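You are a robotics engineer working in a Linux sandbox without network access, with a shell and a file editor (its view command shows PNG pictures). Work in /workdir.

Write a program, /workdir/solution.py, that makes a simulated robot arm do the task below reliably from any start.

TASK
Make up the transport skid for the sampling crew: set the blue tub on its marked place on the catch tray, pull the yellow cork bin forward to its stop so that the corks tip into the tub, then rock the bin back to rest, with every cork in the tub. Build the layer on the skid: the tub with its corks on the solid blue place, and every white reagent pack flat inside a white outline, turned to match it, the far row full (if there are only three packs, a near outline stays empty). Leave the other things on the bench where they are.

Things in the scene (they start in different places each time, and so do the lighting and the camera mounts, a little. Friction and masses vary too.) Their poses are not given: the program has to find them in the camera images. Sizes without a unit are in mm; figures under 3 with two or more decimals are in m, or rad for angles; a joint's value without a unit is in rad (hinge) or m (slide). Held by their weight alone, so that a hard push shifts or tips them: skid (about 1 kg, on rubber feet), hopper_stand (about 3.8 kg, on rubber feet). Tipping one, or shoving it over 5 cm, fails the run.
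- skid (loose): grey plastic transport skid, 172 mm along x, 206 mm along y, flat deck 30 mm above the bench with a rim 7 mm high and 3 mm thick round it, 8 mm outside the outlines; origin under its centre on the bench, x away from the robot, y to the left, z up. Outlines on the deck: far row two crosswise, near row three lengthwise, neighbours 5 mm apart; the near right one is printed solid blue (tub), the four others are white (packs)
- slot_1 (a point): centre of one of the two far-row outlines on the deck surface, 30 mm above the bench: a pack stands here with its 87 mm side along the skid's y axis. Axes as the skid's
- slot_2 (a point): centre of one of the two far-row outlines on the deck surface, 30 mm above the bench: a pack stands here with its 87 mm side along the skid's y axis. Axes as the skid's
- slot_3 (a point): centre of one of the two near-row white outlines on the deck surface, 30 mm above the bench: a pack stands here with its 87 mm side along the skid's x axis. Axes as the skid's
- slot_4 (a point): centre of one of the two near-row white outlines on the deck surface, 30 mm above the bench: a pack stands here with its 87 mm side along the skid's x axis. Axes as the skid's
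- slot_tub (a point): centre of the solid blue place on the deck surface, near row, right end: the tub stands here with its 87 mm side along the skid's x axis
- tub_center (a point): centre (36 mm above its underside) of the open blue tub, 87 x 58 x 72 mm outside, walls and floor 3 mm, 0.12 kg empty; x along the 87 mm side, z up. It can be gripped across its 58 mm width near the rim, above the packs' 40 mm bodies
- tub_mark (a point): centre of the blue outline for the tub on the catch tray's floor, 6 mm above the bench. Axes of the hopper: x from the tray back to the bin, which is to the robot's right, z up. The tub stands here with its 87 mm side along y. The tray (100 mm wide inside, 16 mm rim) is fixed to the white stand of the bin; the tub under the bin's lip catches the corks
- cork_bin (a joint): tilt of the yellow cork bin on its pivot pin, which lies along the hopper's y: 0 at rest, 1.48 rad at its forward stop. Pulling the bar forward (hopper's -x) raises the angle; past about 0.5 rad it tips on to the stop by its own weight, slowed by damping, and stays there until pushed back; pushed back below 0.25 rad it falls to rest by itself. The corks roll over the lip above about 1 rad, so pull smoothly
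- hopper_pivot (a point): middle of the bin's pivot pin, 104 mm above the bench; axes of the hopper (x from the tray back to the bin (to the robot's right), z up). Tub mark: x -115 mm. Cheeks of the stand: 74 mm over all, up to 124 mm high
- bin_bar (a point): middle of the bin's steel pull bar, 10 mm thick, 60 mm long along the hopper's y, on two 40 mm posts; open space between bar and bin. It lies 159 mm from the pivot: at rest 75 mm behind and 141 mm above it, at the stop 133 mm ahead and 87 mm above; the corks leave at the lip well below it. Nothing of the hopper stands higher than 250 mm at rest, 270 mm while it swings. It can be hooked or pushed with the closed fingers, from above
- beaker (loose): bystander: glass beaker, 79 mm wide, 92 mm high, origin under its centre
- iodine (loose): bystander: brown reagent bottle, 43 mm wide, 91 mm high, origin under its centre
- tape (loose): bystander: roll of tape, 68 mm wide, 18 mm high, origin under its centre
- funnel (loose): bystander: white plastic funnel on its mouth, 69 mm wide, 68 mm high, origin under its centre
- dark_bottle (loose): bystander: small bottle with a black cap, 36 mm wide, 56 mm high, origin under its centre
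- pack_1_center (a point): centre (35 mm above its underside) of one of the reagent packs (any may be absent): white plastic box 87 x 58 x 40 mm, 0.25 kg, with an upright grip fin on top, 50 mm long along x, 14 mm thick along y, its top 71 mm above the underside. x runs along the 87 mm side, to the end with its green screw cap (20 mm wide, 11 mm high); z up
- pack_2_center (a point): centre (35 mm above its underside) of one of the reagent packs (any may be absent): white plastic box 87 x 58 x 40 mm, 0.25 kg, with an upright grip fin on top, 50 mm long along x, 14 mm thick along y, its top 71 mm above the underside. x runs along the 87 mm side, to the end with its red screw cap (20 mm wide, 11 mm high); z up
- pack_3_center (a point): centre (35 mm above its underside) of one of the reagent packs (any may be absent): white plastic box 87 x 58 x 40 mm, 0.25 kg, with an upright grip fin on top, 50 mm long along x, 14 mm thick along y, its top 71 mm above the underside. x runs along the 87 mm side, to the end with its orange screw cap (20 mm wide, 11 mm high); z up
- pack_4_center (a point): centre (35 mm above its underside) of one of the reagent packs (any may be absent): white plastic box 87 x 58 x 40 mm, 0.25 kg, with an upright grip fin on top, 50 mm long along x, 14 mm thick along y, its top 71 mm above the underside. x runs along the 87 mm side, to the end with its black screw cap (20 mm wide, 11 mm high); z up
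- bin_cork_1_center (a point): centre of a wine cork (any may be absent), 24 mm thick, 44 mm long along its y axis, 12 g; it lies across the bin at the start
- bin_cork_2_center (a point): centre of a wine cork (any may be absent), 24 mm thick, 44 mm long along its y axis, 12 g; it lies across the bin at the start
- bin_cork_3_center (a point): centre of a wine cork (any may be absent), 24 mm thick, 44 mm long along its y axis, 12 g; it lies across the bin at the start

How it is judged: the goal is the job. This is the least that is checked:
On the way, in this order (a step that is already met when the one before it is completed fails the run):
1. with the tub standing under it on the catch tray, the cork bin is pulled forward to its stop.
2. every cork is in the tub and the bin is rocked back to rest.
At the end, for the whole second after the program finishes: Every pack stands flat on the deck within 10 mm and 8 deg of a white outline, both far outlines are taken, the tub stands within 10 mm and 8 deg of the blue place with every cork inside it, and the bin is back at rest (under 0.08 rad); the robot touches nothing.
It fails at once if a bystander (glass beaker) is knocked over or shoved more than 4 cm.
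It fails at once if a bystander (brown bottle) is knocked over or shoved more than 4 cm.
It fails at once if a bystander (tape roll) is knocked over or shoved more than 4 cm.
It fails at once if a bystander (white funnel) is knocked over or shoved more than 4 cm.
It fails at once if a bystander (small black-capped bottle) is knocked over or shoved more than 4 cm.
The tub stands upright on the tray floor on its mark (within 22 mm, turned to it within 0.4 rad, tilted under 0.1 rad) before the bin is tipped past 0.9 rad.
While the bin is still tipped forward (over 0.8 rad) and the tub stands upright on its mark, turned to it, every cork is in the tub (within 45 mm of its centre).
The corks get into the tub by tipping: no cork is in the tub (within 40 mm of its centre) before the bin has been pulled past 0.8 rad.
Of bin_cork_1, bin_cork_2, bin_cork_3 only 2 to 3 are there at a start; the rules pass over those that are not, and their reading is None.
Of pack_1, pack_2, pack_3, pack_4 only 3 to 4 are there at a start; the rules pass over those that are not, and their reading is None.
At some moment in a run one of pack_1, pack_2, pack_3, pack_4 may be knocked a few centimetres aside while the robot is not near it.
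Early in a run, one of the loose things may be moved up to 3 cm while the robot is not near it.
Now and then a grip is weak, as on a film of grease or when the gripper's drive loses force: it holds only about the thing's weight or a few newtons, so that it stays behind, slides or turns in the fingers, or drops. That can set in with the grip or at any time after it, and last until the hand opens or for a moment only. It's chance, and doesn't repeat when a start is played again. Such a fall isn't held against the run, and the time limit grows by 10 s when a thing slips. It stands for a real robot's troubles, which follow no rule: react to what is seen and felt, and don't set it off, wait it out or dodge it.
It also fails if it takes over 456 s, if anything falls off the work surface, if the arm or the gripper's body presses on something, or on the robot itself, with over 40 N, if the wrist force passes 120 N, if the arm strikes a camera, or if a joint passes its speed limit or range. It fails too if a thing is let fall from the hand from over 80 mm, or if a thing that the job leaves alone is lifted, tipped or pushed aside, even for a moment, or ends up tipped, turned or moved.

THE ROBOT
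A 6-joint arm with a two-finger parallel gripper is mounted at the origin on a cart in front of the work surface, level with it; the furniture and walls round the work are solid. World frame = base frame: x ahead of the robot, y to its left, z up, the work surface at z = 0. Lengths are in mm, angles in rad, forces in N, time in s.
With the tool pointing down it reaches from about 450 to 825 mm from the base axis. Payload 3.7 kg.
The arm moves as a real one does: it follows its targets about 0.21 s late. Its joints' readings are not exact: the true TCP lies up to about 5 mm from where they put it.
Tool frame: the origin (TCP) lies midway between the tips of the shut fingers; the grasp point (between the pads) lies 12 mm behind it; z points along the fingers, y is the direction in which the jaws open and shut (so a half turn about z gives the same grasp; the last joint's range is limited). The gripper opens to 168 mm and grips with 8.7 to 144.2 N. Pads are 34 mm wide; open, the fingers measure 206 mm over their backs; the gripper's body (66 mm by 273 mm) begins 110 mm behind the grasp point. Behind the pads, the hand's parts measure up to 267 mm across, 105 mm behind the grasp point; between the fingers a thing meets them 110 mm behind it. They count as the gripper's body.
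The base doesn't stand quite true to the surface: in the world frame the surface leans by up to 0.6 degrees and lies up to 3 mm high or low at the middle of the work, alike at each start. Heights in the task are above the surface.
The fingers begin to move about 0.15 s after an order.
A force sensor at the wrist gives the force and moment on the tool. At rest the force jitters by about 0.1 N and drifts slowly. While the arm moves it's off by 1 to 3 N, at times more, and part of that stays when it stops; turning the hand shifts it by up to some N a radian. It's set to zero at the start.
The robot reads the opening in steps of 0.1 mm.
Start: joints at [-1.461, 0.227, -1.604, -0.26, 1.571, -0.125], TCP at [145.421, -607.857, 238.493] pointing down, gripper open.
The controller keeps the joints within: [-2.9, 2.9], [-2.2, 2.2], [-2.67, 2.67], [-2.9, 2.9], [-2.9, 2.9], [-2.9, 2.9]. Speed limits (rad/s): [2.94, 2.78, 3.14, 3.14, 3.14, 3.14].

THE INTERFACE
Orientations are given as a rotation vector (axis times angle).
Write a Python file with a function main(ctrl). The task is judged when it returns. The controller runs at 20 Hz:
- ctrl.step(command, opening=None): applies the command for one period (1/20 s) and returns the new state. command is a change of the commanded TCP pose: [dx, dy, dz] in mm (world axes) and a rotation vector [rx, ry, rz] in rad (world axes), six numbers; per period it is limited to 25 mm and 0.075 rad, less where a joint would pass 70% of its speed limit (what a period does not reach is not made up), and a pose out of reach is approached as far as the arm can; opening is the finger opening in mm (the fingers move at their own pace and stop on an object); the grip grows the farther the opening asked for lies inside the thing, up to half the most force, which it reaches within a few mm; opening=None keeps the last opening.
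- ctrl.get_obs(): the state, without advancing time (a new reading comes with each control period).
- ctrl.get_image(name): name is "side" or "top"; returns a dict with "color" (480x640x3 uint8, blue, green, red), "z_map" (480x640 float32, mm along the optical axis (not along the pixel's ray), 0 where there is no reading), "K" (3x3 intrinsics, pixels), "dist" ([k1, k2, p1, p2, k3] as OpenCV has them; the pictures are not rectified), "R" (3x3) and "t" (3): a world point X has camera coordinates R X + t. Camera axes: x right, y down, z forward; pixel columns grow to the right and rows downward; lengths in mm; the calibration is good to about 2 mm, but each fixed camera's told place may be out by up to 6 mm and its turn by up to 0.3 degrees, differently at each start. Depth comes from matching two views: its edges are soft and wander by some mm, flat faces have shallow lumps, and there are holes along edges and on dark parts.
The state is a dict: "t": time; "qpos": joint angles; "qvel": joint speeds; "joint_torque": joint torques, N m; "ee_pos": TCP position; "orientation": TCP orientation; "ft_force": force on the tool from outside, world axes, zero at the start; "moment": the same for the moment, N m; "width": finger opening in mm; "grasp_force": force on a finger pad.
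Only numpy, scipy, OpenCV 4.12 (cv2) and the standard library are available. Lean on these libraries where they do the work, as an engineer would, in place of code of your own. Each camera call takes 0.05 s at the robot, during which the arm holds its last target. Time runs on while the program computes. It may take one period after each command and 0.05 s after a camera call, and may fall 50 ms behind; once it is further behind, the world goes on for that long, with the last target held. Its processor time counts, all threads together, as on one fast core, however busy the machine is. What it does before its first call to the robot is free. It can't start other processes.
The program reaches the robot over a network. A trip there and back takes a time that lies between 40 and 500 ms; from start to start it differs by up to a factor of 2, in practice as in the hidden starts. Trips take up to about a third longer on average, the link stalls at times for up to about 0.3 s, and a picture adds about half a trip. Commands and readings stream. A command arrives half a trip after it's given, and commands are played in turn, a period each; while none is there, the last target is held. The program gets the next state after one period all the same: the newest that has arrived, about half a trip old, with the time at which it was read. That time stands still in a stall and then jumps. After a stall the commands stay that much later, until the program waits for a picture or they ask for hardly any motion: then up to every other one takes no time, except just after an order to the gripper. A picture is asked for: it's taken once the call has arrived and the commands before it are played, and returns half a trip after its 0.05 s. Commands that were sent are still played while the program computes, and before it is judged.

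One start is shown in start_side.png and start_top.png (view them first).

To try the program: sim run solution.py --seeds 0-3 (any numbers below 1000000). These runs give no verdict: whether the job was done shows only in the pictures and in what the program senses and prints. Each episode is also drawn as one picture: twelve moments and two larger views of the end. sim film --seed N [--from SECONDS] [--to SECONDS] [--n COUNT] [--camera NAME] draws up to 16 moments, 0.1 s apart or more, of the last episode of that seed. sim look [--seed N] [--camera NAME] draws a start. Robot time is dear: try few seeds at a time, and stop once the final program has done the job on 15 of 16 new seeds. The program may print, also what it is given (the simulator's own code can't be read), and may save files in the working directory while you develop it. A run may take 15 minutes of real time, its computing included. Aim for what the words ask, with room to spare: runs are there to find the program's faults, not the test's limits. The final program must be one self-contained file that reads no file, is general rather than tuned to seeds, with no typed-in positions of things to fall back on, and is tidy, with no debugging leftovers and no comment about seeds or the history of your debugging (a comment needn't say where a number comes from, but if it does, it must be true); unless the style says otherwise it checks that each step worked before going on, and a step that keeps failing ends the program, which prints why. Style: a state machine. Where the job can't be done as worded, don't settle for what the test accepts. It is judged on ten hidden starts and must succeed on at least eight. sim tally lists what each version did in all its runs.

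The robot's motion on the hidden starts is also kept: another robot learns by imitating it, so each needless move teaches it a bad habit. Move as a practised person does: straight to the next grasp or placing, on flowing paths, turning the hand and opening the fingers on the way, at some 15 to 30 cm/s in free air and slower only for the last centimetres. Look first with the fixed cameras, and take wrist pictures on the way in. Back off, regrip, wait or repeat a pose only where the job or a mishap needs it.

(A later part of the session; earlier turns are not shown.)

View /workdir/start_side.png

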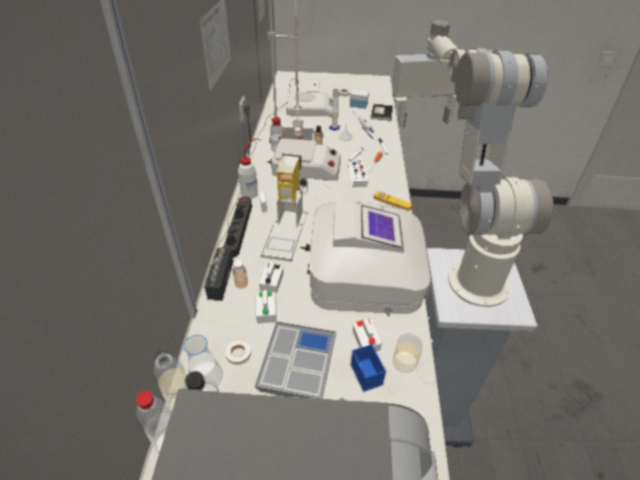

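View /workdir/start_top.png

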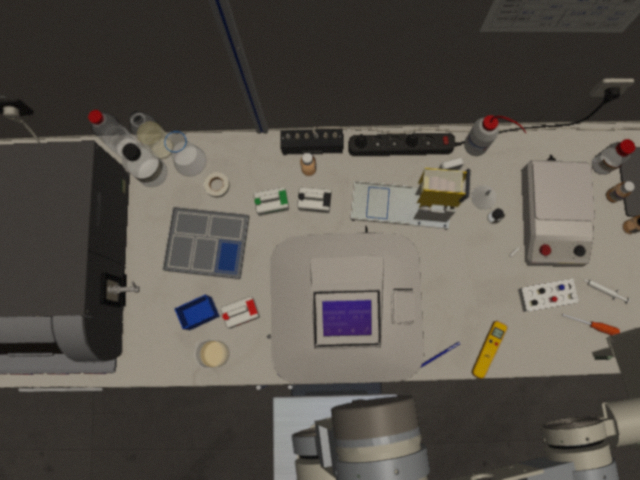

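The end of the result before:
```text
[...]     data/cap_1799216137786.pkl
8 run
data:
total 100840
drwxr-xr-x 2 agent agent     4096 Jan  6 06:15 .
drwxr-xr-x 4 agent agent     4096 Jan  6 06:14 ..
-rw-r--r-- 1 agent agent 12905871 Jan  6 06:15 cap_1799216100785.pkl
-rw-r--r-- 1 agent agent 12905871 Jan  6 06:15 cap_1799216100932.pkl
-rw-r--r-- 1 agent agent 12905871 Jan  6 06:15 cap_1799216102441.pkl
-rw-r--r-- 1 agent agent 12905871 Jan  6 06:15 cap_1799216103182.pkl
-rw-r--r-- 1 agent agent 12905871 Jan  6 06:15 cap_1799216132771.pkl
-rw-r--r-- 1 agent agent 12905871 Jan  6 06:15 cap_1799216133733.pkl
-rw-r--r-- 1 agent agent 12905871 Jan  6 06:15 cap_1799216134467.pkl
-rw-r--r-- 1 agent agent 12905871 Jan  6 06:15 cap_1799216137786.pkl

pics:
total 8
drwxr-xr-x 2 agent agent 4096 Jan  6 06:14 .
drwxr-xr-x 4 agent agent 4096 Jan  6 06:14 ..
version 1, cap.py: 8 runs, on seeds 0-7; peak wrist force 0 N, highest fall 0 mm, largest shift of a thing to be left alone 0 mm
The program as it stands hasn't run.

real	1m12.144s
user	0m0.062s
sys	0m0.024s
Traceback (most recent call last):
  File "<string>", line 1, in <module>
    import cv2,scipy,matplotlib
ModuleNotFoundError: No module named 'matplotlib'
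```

```bash
cd /workdir/data; mv cap_1799216100932.pkl s0.pkl; mv cap_1799216102441.pkl s1.pkl; mv cap_1799216100785.pkl s2.pkl; mv cap_1799216103182.pkl s3.pkl; mv cap_1799216133733.pkl s4.pkl; mv cap_1799216132771.pkl s5.pkl; mv cap_1799216134467.pkl s6.pkl; mv cap_1799216137786.pkl s7.pkl; cd ..
cat > v1.py <<'E'
import pickle,cv2,numpy as np
ims=[];ims2=[]
for s in range(8):
    d=pickle.load(open(f'data/s{s}.pkl','rb'))
    ims.append(cv2.resize(d['top'][0]['color'][100:400,80:560],None,fx=2,fy=2,interpolation=cv2.INTER_CUBIC))
    ims2.append(cv2.resize(d['side'][0]['color'][130:430,170:450],None,fx=2,fy=2,interpolation=cv2.INTER_CUBIC))
cv2.imwrite('pics/a.png',np.vstack([np.hstack(ims[i:i+2]) for i in (0,2)]))
cv2.imwrite('pics/b.png',np.vstack([np.hstack(ims[i:i+2]) for i in (4,6)]))
cv2.imwrite('pics/c.png',np.vstack([np.hstack(ims2[i:i+4]) for i in (0,4)]))
E
python3 v1.py
```

View /workdir/pics/a.png

View /workdir/pics/b.png

View /workdir/pics/c.png

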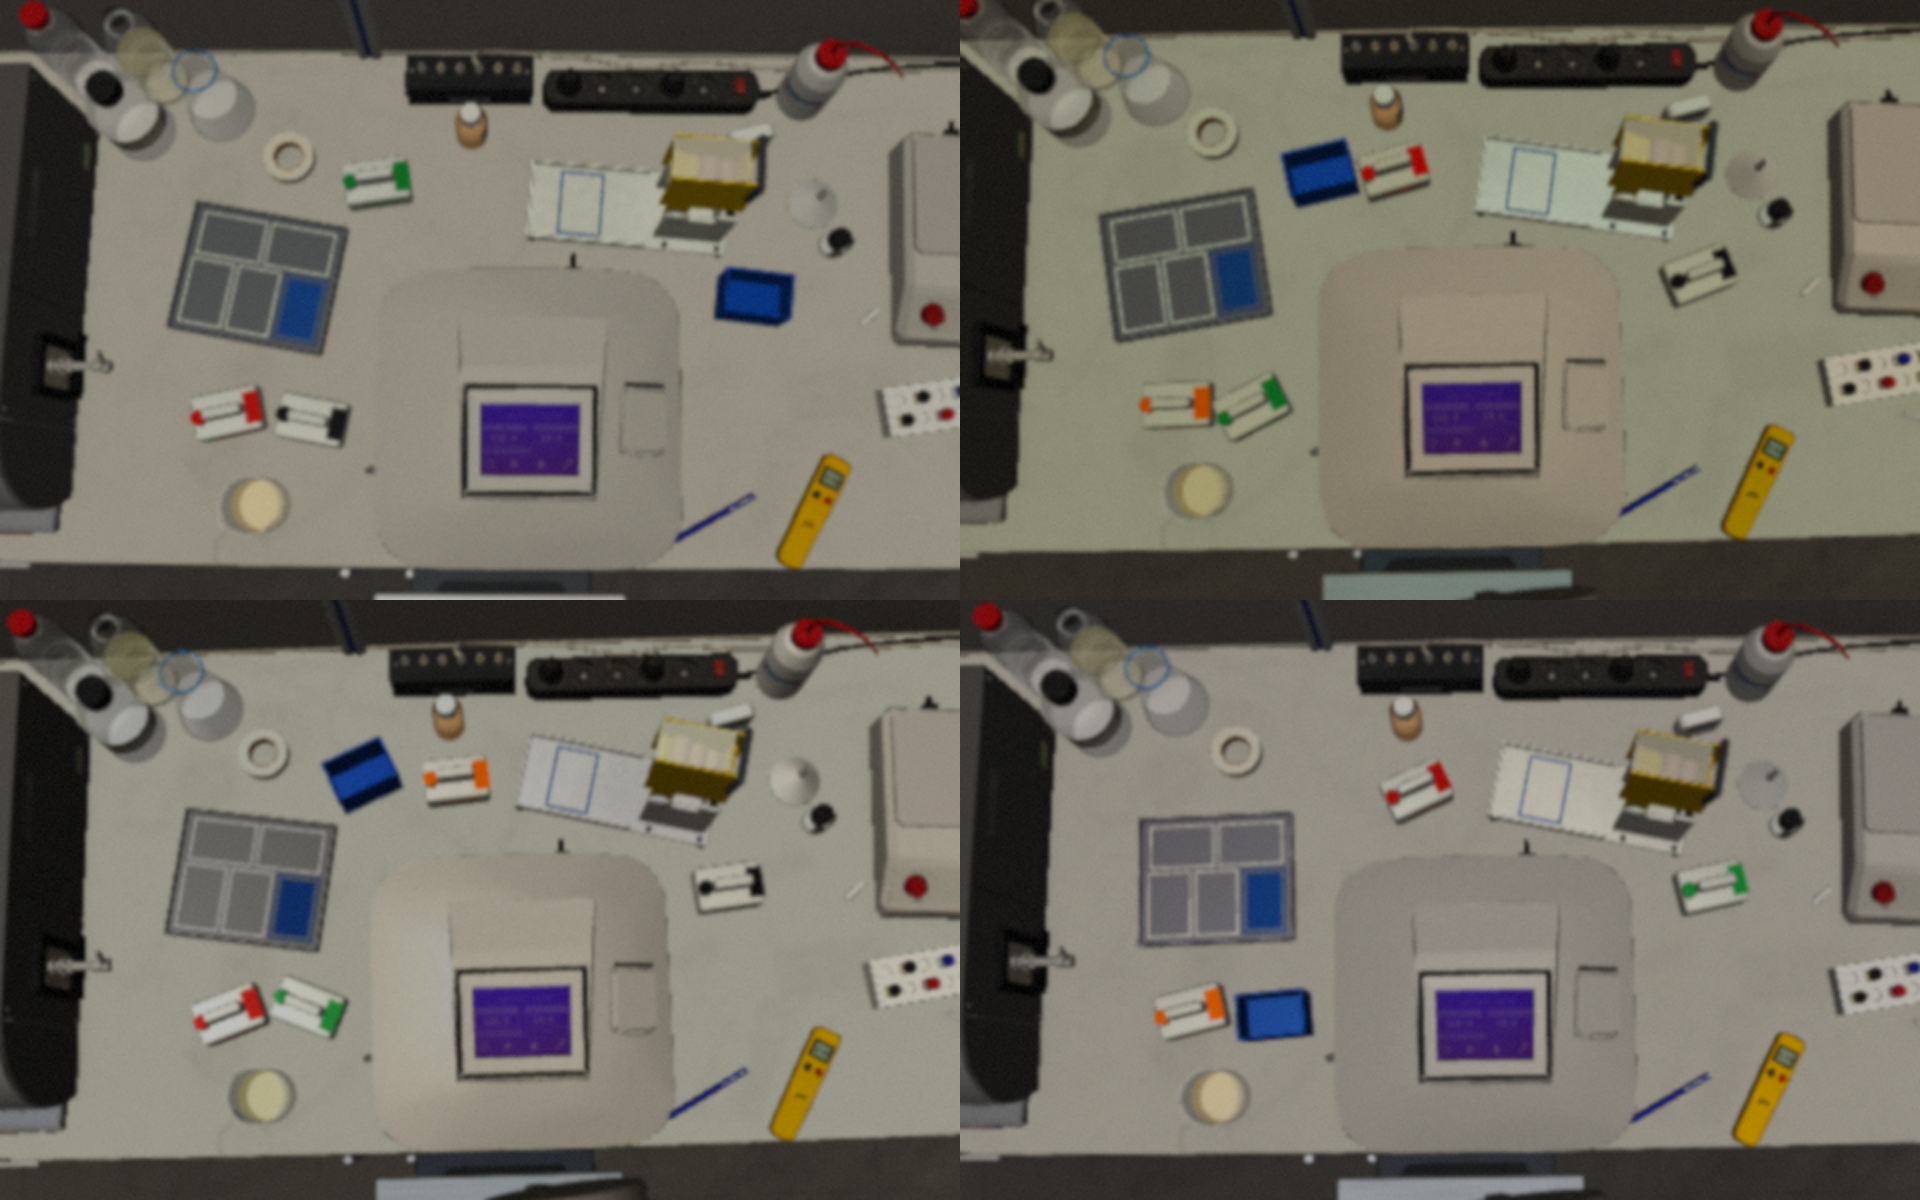

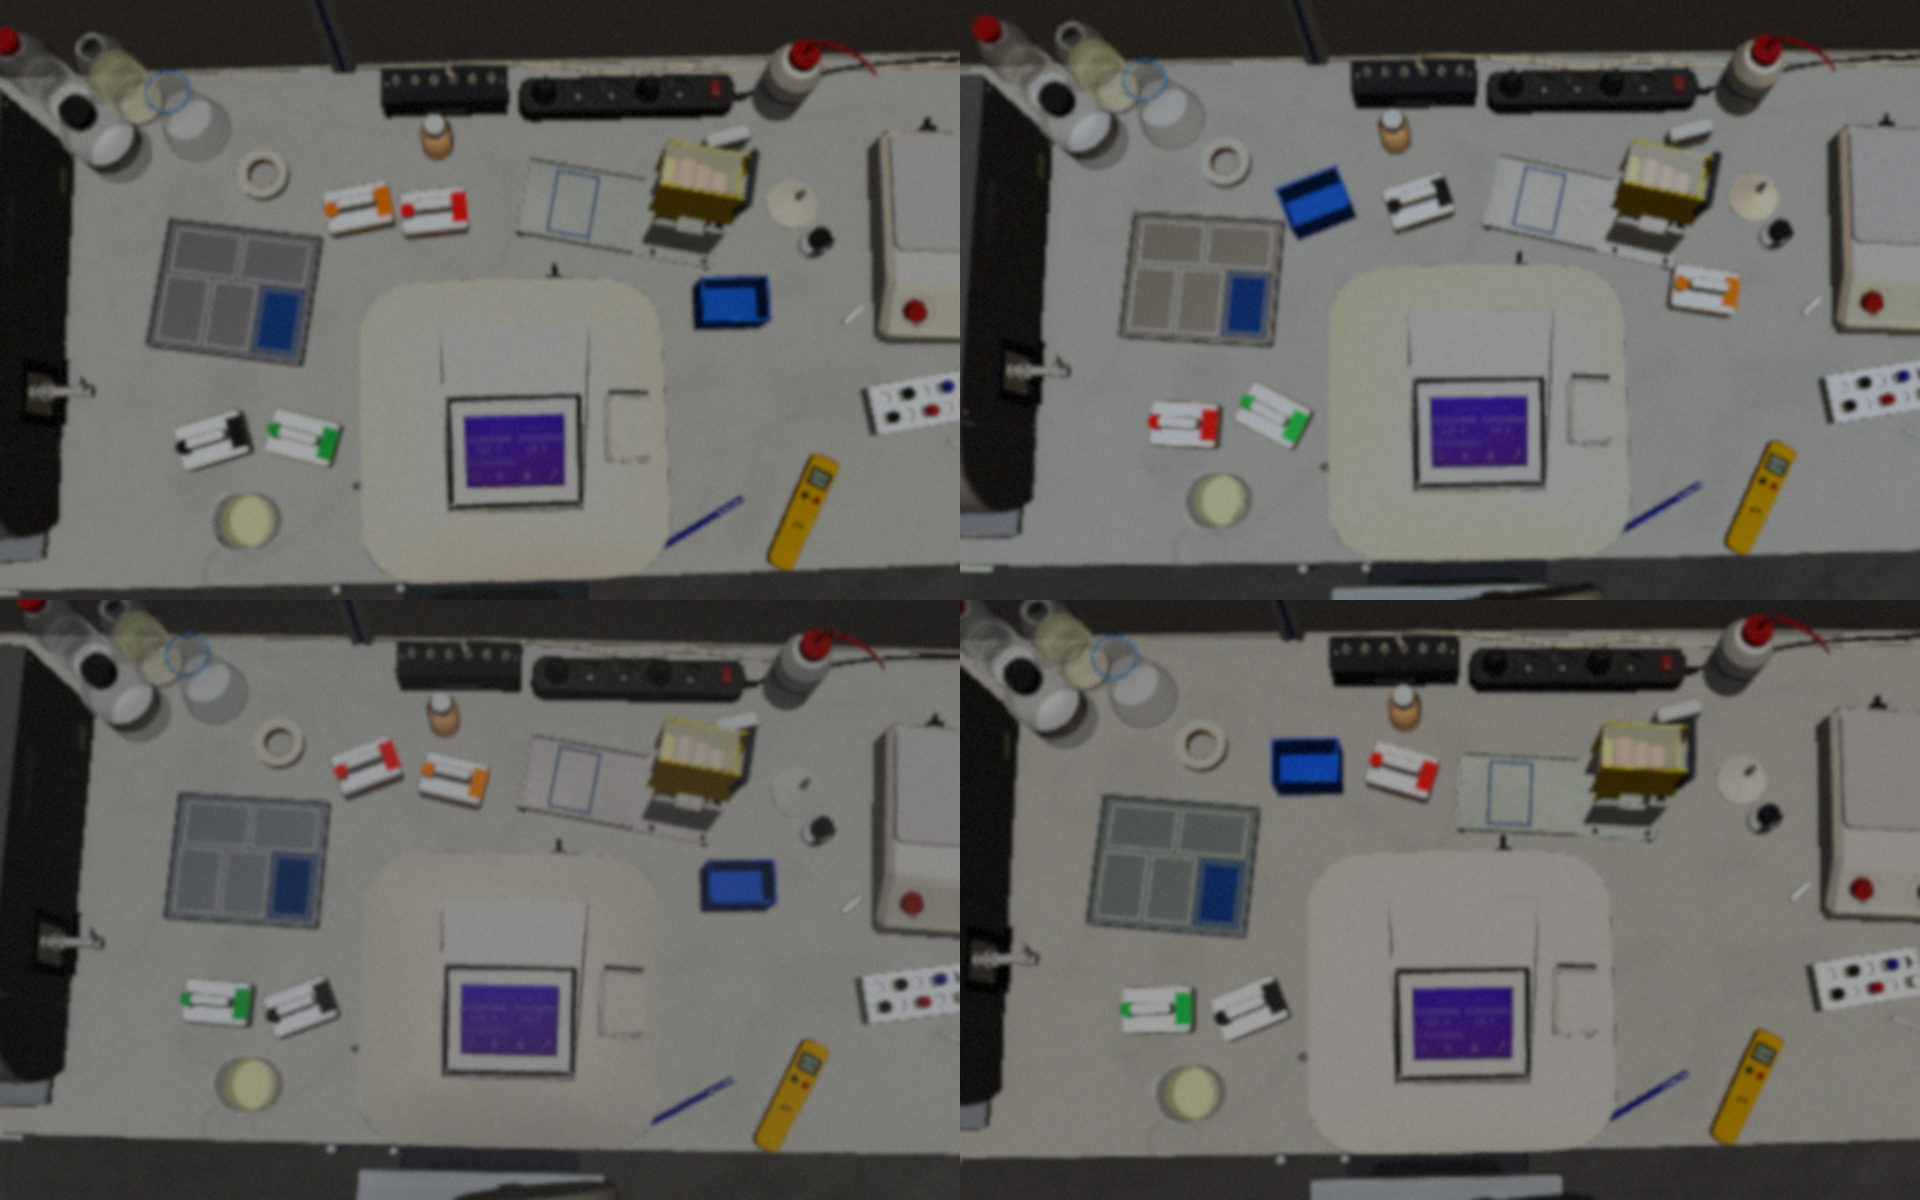

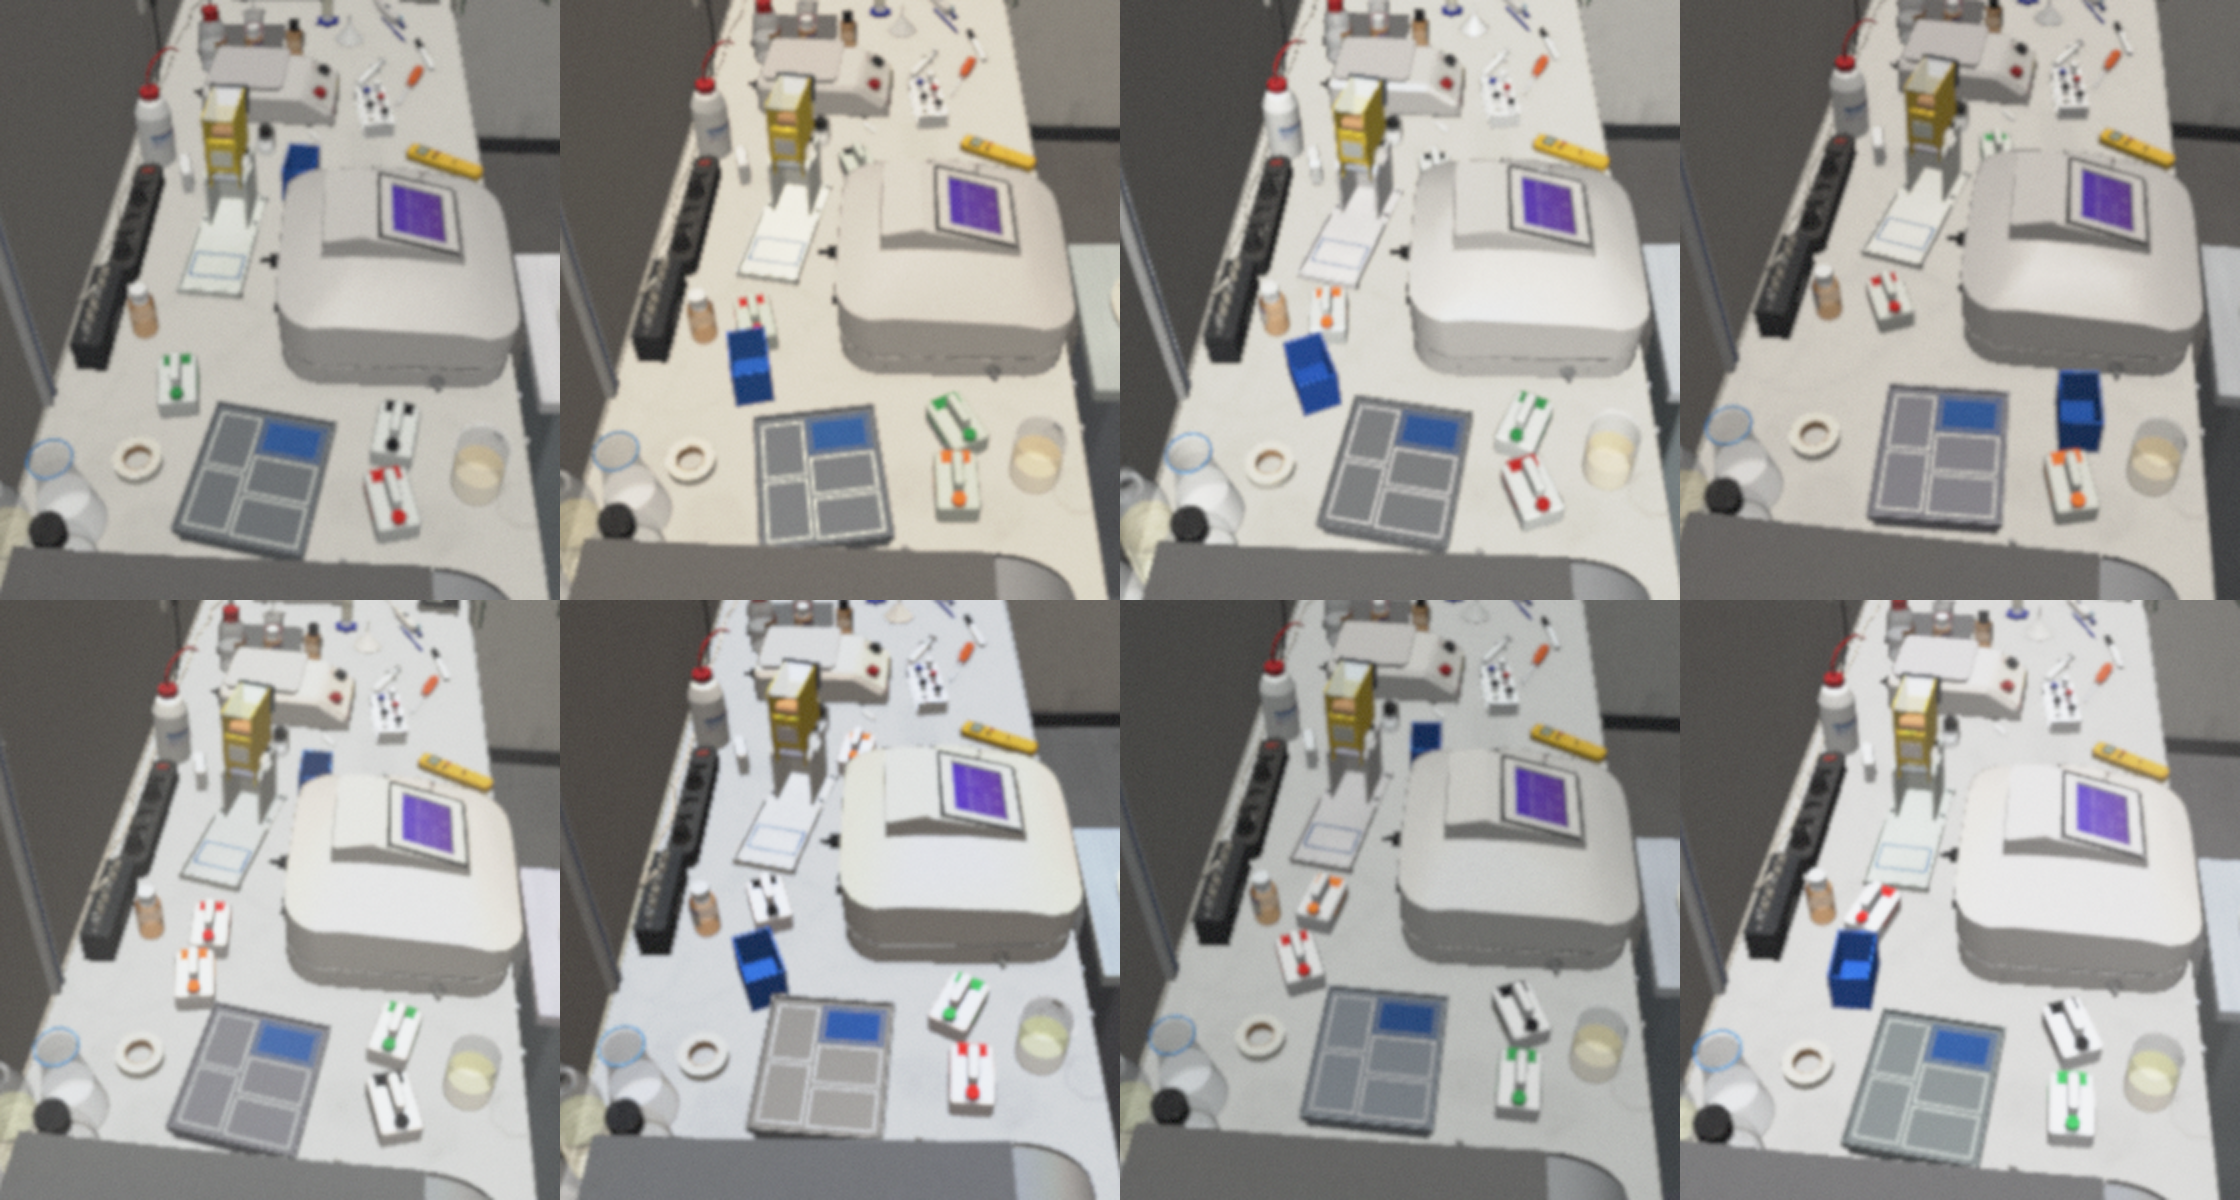

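```bash
cd /workdir; cat > util.py <<'E'
import pickle,cv2,numpy as np
def load(s): return pickle.load(open(f'data/s{s}.pkl','rb'))
def cloud(im):
    u,v=np.meshgrid(np.arange(640.),np.arange(480.))
    n=cv2.undistortPoints(np.stack([u,v],-1).reshape(-1,1,2),im['K'],im['dist']).reshape(480,640,2)
    z=im['z_map']
    P=np.dstack([n*z[...,None],z])
    X=(P-im['t'])@im['R']
    X[z<=0]=np.nan
    return X
def hmap(X,res=2,x0=150,x1=1000,y0=-750,y1=750):
    P=X.reshape(-1,3);P=P[np.isfinite(P[:,0])]
    r=((x1-P[:,0])/res).astype(int);c=((y1-P[:,1])/res).astype(int)
    H=np.full((int((x1-x0)/res),int((y1-y0)/res)),-50.,np.float32)
    ok=(r>=0)&(r<H.shape[0])&(c>=0)&(c<H.shape[1])
    np.maximum.at(H,(r[ok],c[ok]),P[ok,2])
    return H
def col(H,lo,hi):
    o=cv2.applyColorMap(np.clip(np.nan_to_num((H-lo)/(hi-lo))*255,0,255).astype(np.uint8),cv2.COLORMAP_TURBO); o[~np.isfinite(H)]=0; return o
E
cat > v2.py <<'E'
from util import *
d=load(1)
X=cloud(d['top'][0]);X2=cloud(d['top'][1]);S=cloud(d['side'][0])
print(-d['top'][0]['R'].T@d['top'][0]['t'],-d['side'][0]['R'].T@d['side'][0]['t'])
print(np.nanstd((X-X2)[250:300,440:500,2]),np.nanstd((X)[280:320,440:480,2]))
a=col(X[100:400,80:560,2],-10,90)
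cv2.imwrite('pics/a.png',cv2.resize(a,None,fx=4,fy=4,interpolation=0))
H=np.maximum(hmap(X,4),hmap(S,4))
o=cv2.resize(col(H,-20,400),None,fx=5,fy=5,interpolation=0)
for x in range(200,1000,100):
    for y in range(-700,750,100):
        p=(int((750-y)*1.25),int((1000-x)*1.25))
        cv2.circle(o,p,2,(255,255,255),-1)
        cv2.putText(o,'%d,%d:%d'%(x/10,y/10,H[(1000-x)//4,(750-y)//4]),p,0,0.4,(255,255,255))
cv2.imwrite('pics/b.png',o)
cv2.imwrite('pics/c.png',cv2.resize(col(S[130:430,170:450,2],-10,90),None,fx=4,fy=4,interpolation=0))
E
python3 v2.py
```

View /workdir/pics/a.png

View /workdir/pics/b.png

View /workdir/pics/c.png

```text
[ 272.82271054  -17.89888412 1444.2067768 ] [ 456.54496442  963.73075755 1059.49974184]
4.6289769702436265 3.3487528007087115
```

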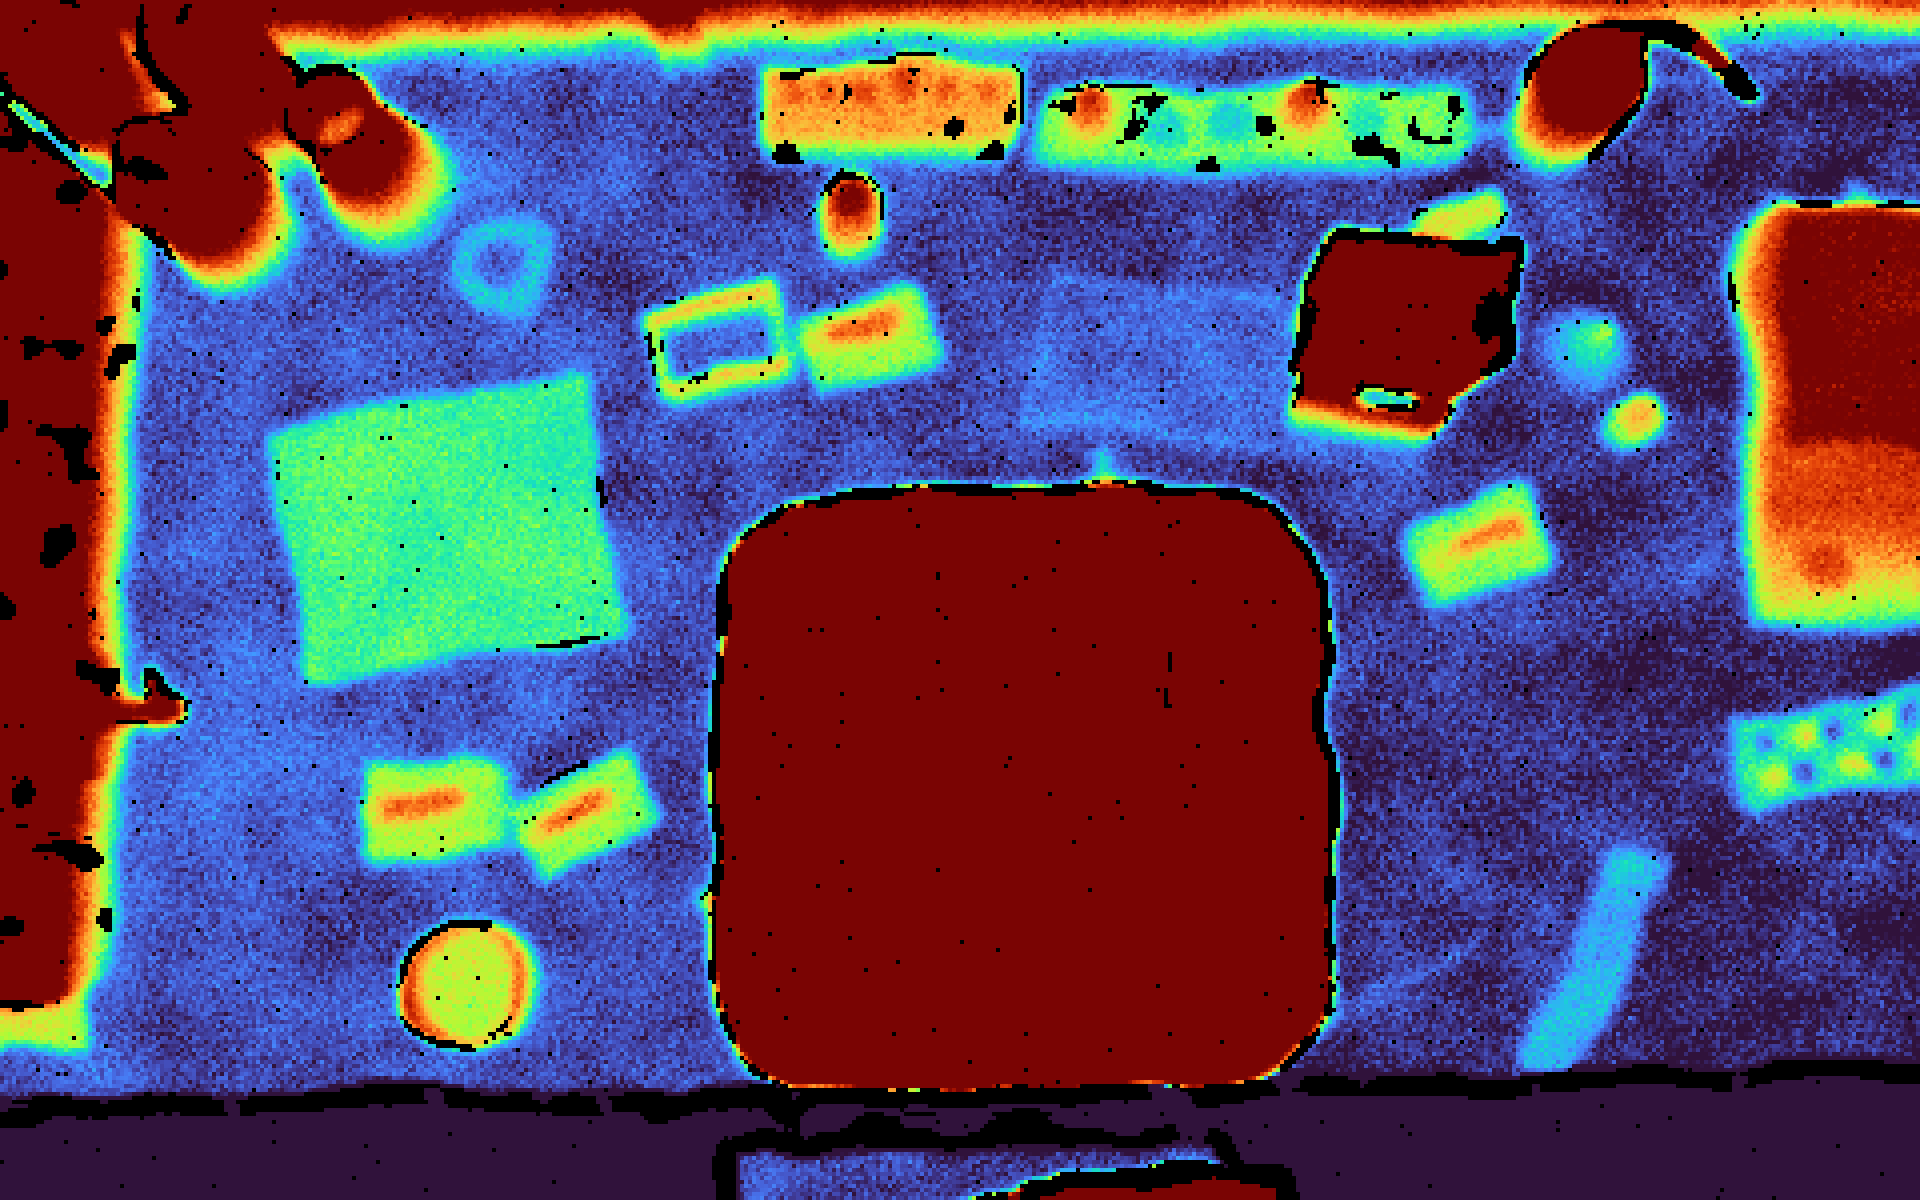

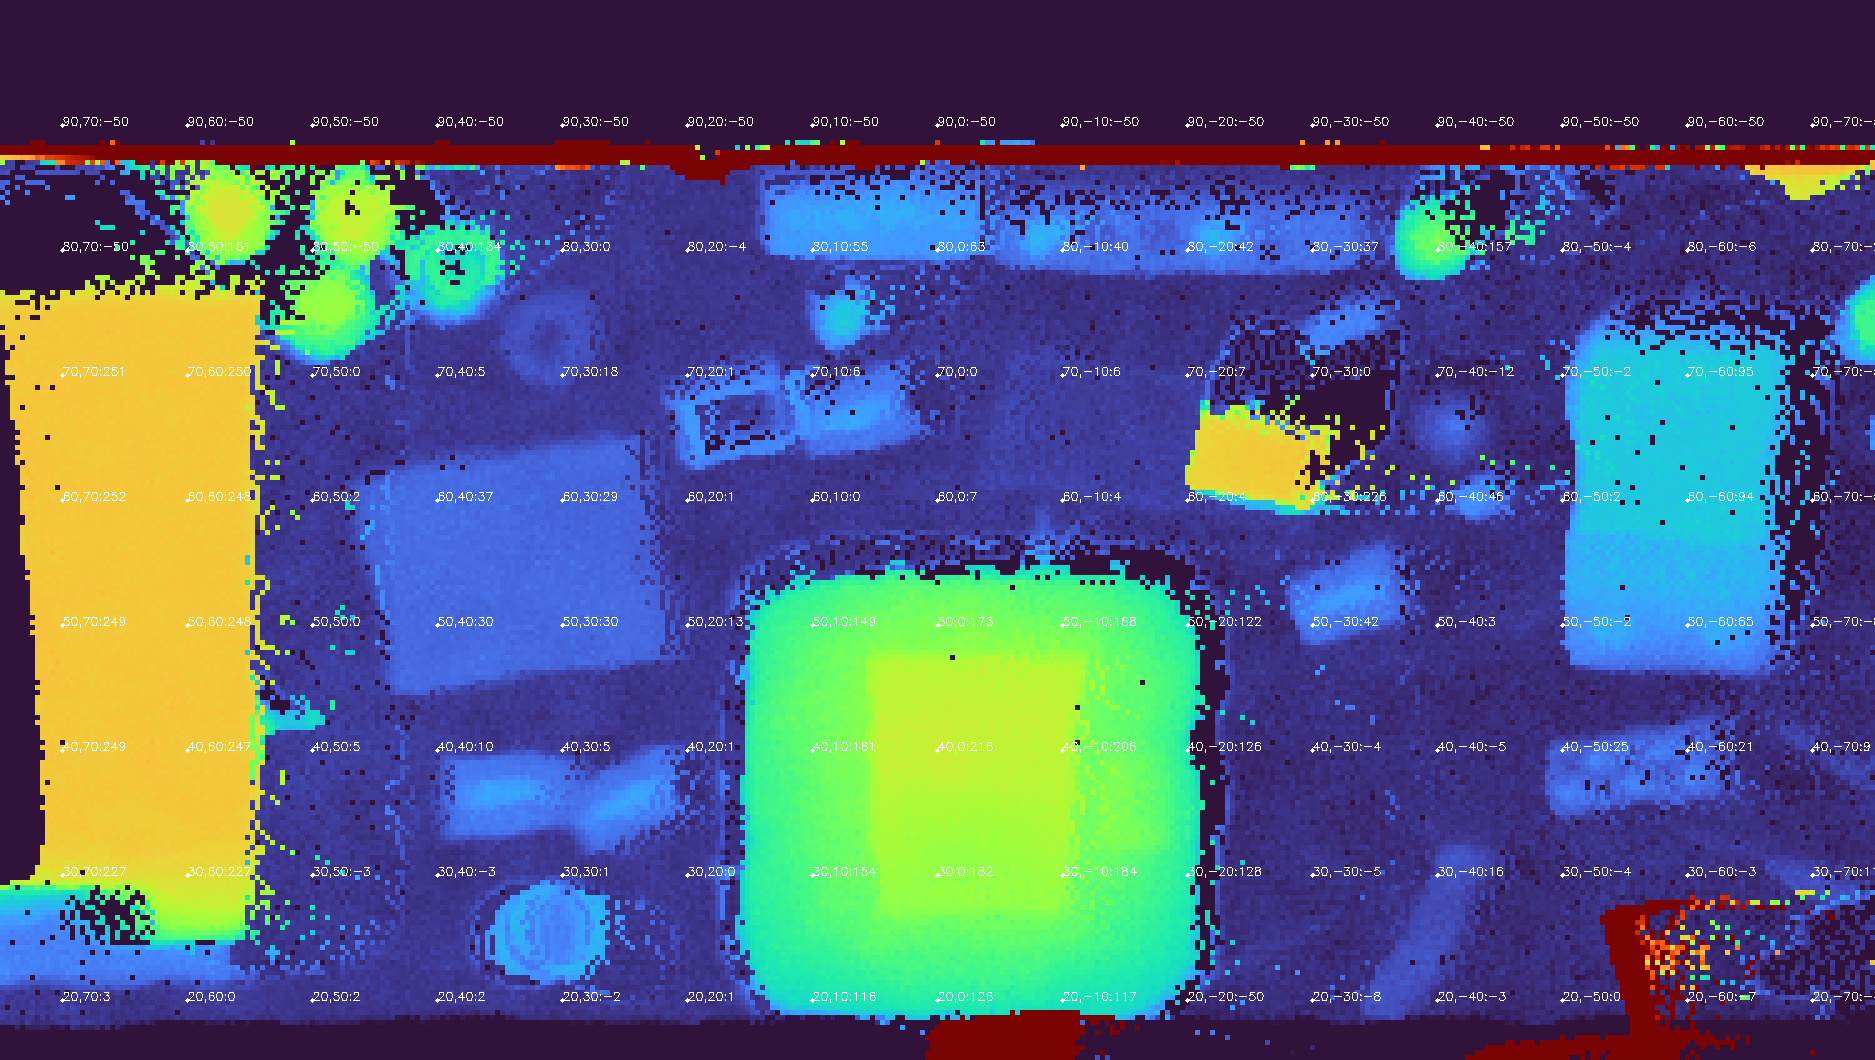

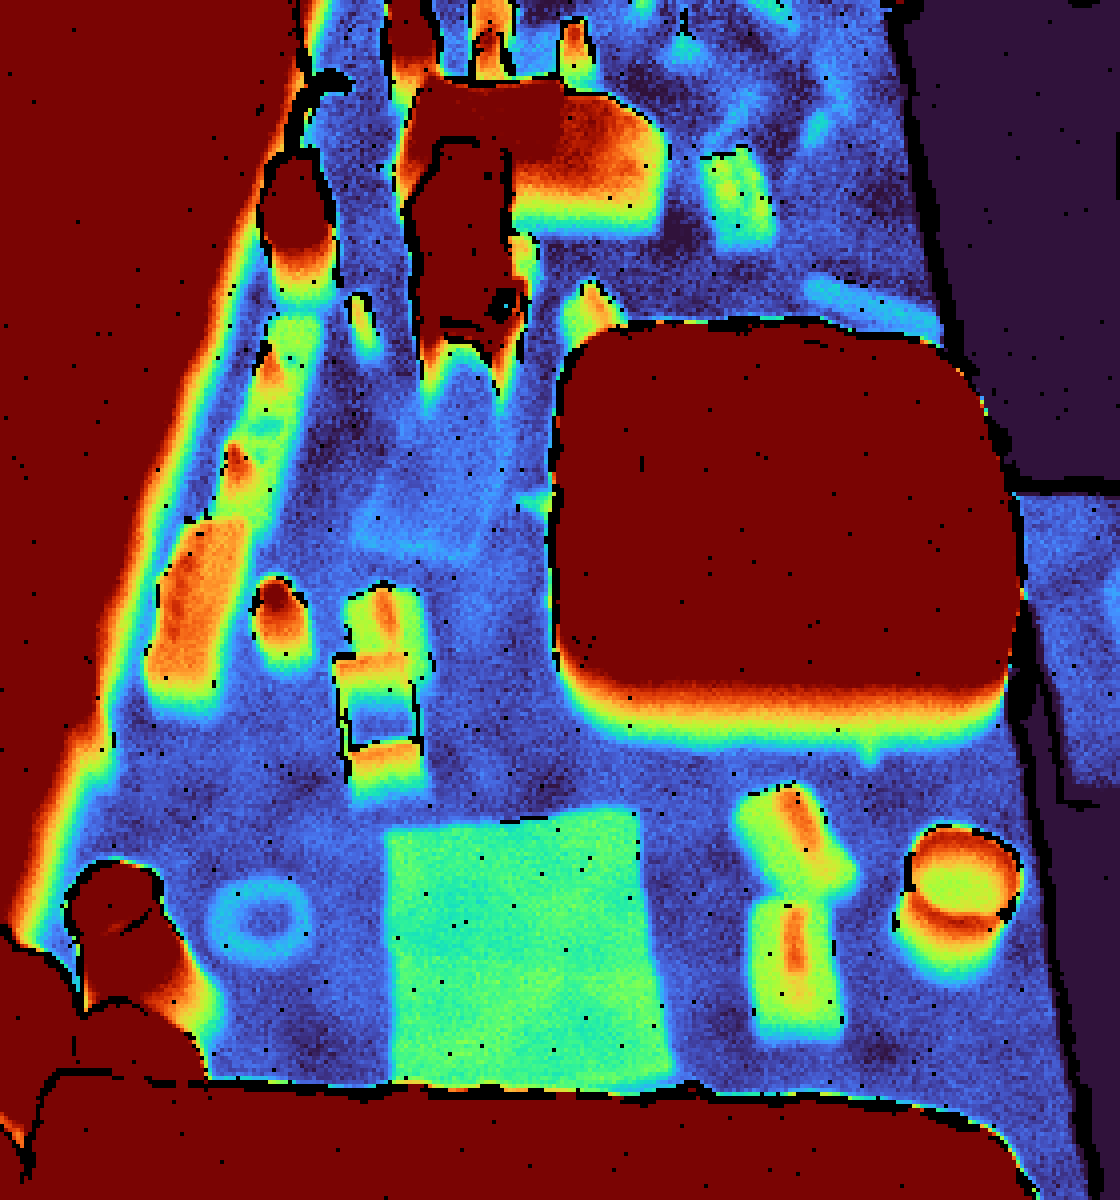

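```bash
cd /workdir; cat > ex1.py <<'E'
import numpy as np, pickle
from scipy.spatial.transform import Rotation as Ro
def down(yaw,tilt=0,roll=0): return Ro.from_euler('z',yaw,degrees=True)*Ro.from_euler('x',180,degrees=True)*Ro.from_euler('yx',[tilt,roll],degrees=True)
def main(ctrl):
    o=ctrl.get_obs(); S={'p':o['ee_pos'].copy(),'R':Ro.from_rotvec(o['orientation'])}
    log=[];shots=[]
    def step(p,R,w=None):
        o=ctrl.step(np.r_[p-S['p'],(R*S['R'].inv()).as_rotvec()],w);S['p']=p;S['R']=R
        log.append((p,R.as_rotvec(),w,o))
    def go(p,R,w=None):
        p=np.array(p,float);p0=S['p'];R0=S['R'];rv=(R*R0.inv()).as_rotvec()
        n=int(max(np.linalg.norm(p-p0)/7,np.linalg.norm(rv)/0.03,15))
        for i in range(1,n+1):
            s=(1-np.cos(np.pi*i/n))/2
            step(p0+s*(p-p0),Ro.from_rotvec(rv*s)*R0,w)
    def shot(n=25):
        for _ in range(n): step(S['p'],S['R'])
        shots.append({'top':ctrl.get_image('top'),'side':ctrl.get_image('side'),'obs':ctrl.get_obs()})
        o=ctrl.get_obs();print(S['p'].round(1),(o['ee_pos']-S['p']).round(2),o['qpos'].round(3),o['width'],o['ft_force'].round(2))
    shot(1)
    go([480,-400,330],down(-90),100);shot()
    go([620,-100,330],down(0),100);shot()
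    go([650,150,150],down(0),110);shot()
    go([650,100,150],down(-90),40);shot()
    go([580,330,130],down(-90),14);shot()
    go([540,330,130],down(0),14);shot()
    go([540,330,130],down(90),168);shot()
    go([370,340,150],down(90),0);shot()
    go([345,230,160],down(90),50);shot()
    go([550,250,300],down(90,30),50);shot()
    go([550,250,300],down(90,-30),168);shot()
    go([550,250,300],down(20,0,25),90);shot()
    pickle.dump((log,shots),open('data/ex1.pkl','wb'))
E
sim run ex1.py --seeds 1; ls pics
```

```text
seed 1: ran (58.03 s, 0.12 s of it while the program computed)
  peaks (forces smoothed over 0.04 s; joint_speed as a share of its limit): {'wrist_N': 1.64, 'joint_speed': 0.3}
  printed:
    [ 145.4 -607.4  238. ] [0.   0.   0.01] [-1.461  0.227 -1.605 -0.26   1.571 -0.125] 168.046 [0.04 0.09 0.06]
    [ 480. -400.  330.] [ 0.02 -0.47  0.53] [-0.82   0.193 -1.36   0.017  1.57   0.751] 100.01 [-0.19  0.03  0.09]
    [ 620. -100.  330.] [ 0.05 -0.45  0.54] [-0.285  0.202 -1.35   0.018  1.571 -0.285] 100.01 [0.36 0.91 0.06]
    [650. 150. 150.] [ 0.05 -0.44  0.54] [ 0.109  0.439 -1.606 -0.476  1.571  0.109] 109.93799999999999 [0.17 1.04 0.04]
    [650. 100. 150.] [ 0.05 -0.47  0.53] [ 0.034  0.415 -1.641 -0.485  1.569  1.604] 40.004 [-0.12 -0.08  0.07]
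    [580. 330. 130.] [ 0.04 -0.42  0.54] [ 0.4    0.469 -1.63  -0.527  1.57   1.971] 14.016 [-0.04 -0.05  0.13]
    [540. 330. 130.] [ 0.05 -0.45  0.53] [ 0.425  0.379 -1.766 -0.575  1.57   0.425] 14.016 [0.45 1.21 0.03]
    [540. 330. 130.] [ 0.07 -0.43  0.64] [ 0.424  0.379 -1.765 -0.574  1.572 -1.147] 168.046 [-0.85  1.41  0.26]
    [370. 340. 150.] [ 0.05 -0.44  0.53] [ 0.586 -0.017 -2.174 -0.588  1.572 -0.985] 0.438 [-0.46  1.49  0.11]
    [345. 230. 160.] [ 0.05 -0.45  0.53] [ 0.397 -0.341 -2.394 -0.483  1.572 -1.174] 49.931999999999995 [-0.78  1.38  0.13]
    [550. 250. 300.] [ 0.04 -0.45  0.53] [ 0.026  0.016 -1.79  -0.251  2.095 -1.54 ] 49.931999999999995 [-0.81  0.9   0.43]
    [550. 250. 300.] [ 0.05 -0.45  0.54] [ 0.521  0.408 -1.105  0.337  1.123 -0.985] 168.046 [-0.7   1.42  0.01]
    [550. 250. 300.] [ 0.04 -0.45  0.54] [ 0.078  0.15  -1.506  0.038  1.99  -0.297] 89.936 [0.37 1.16 0.13]
seed 1 drawn, picture: /workdir/pics/film_9_1.png
1 run
a.png
b.png
c.png
film_9_1.png
```

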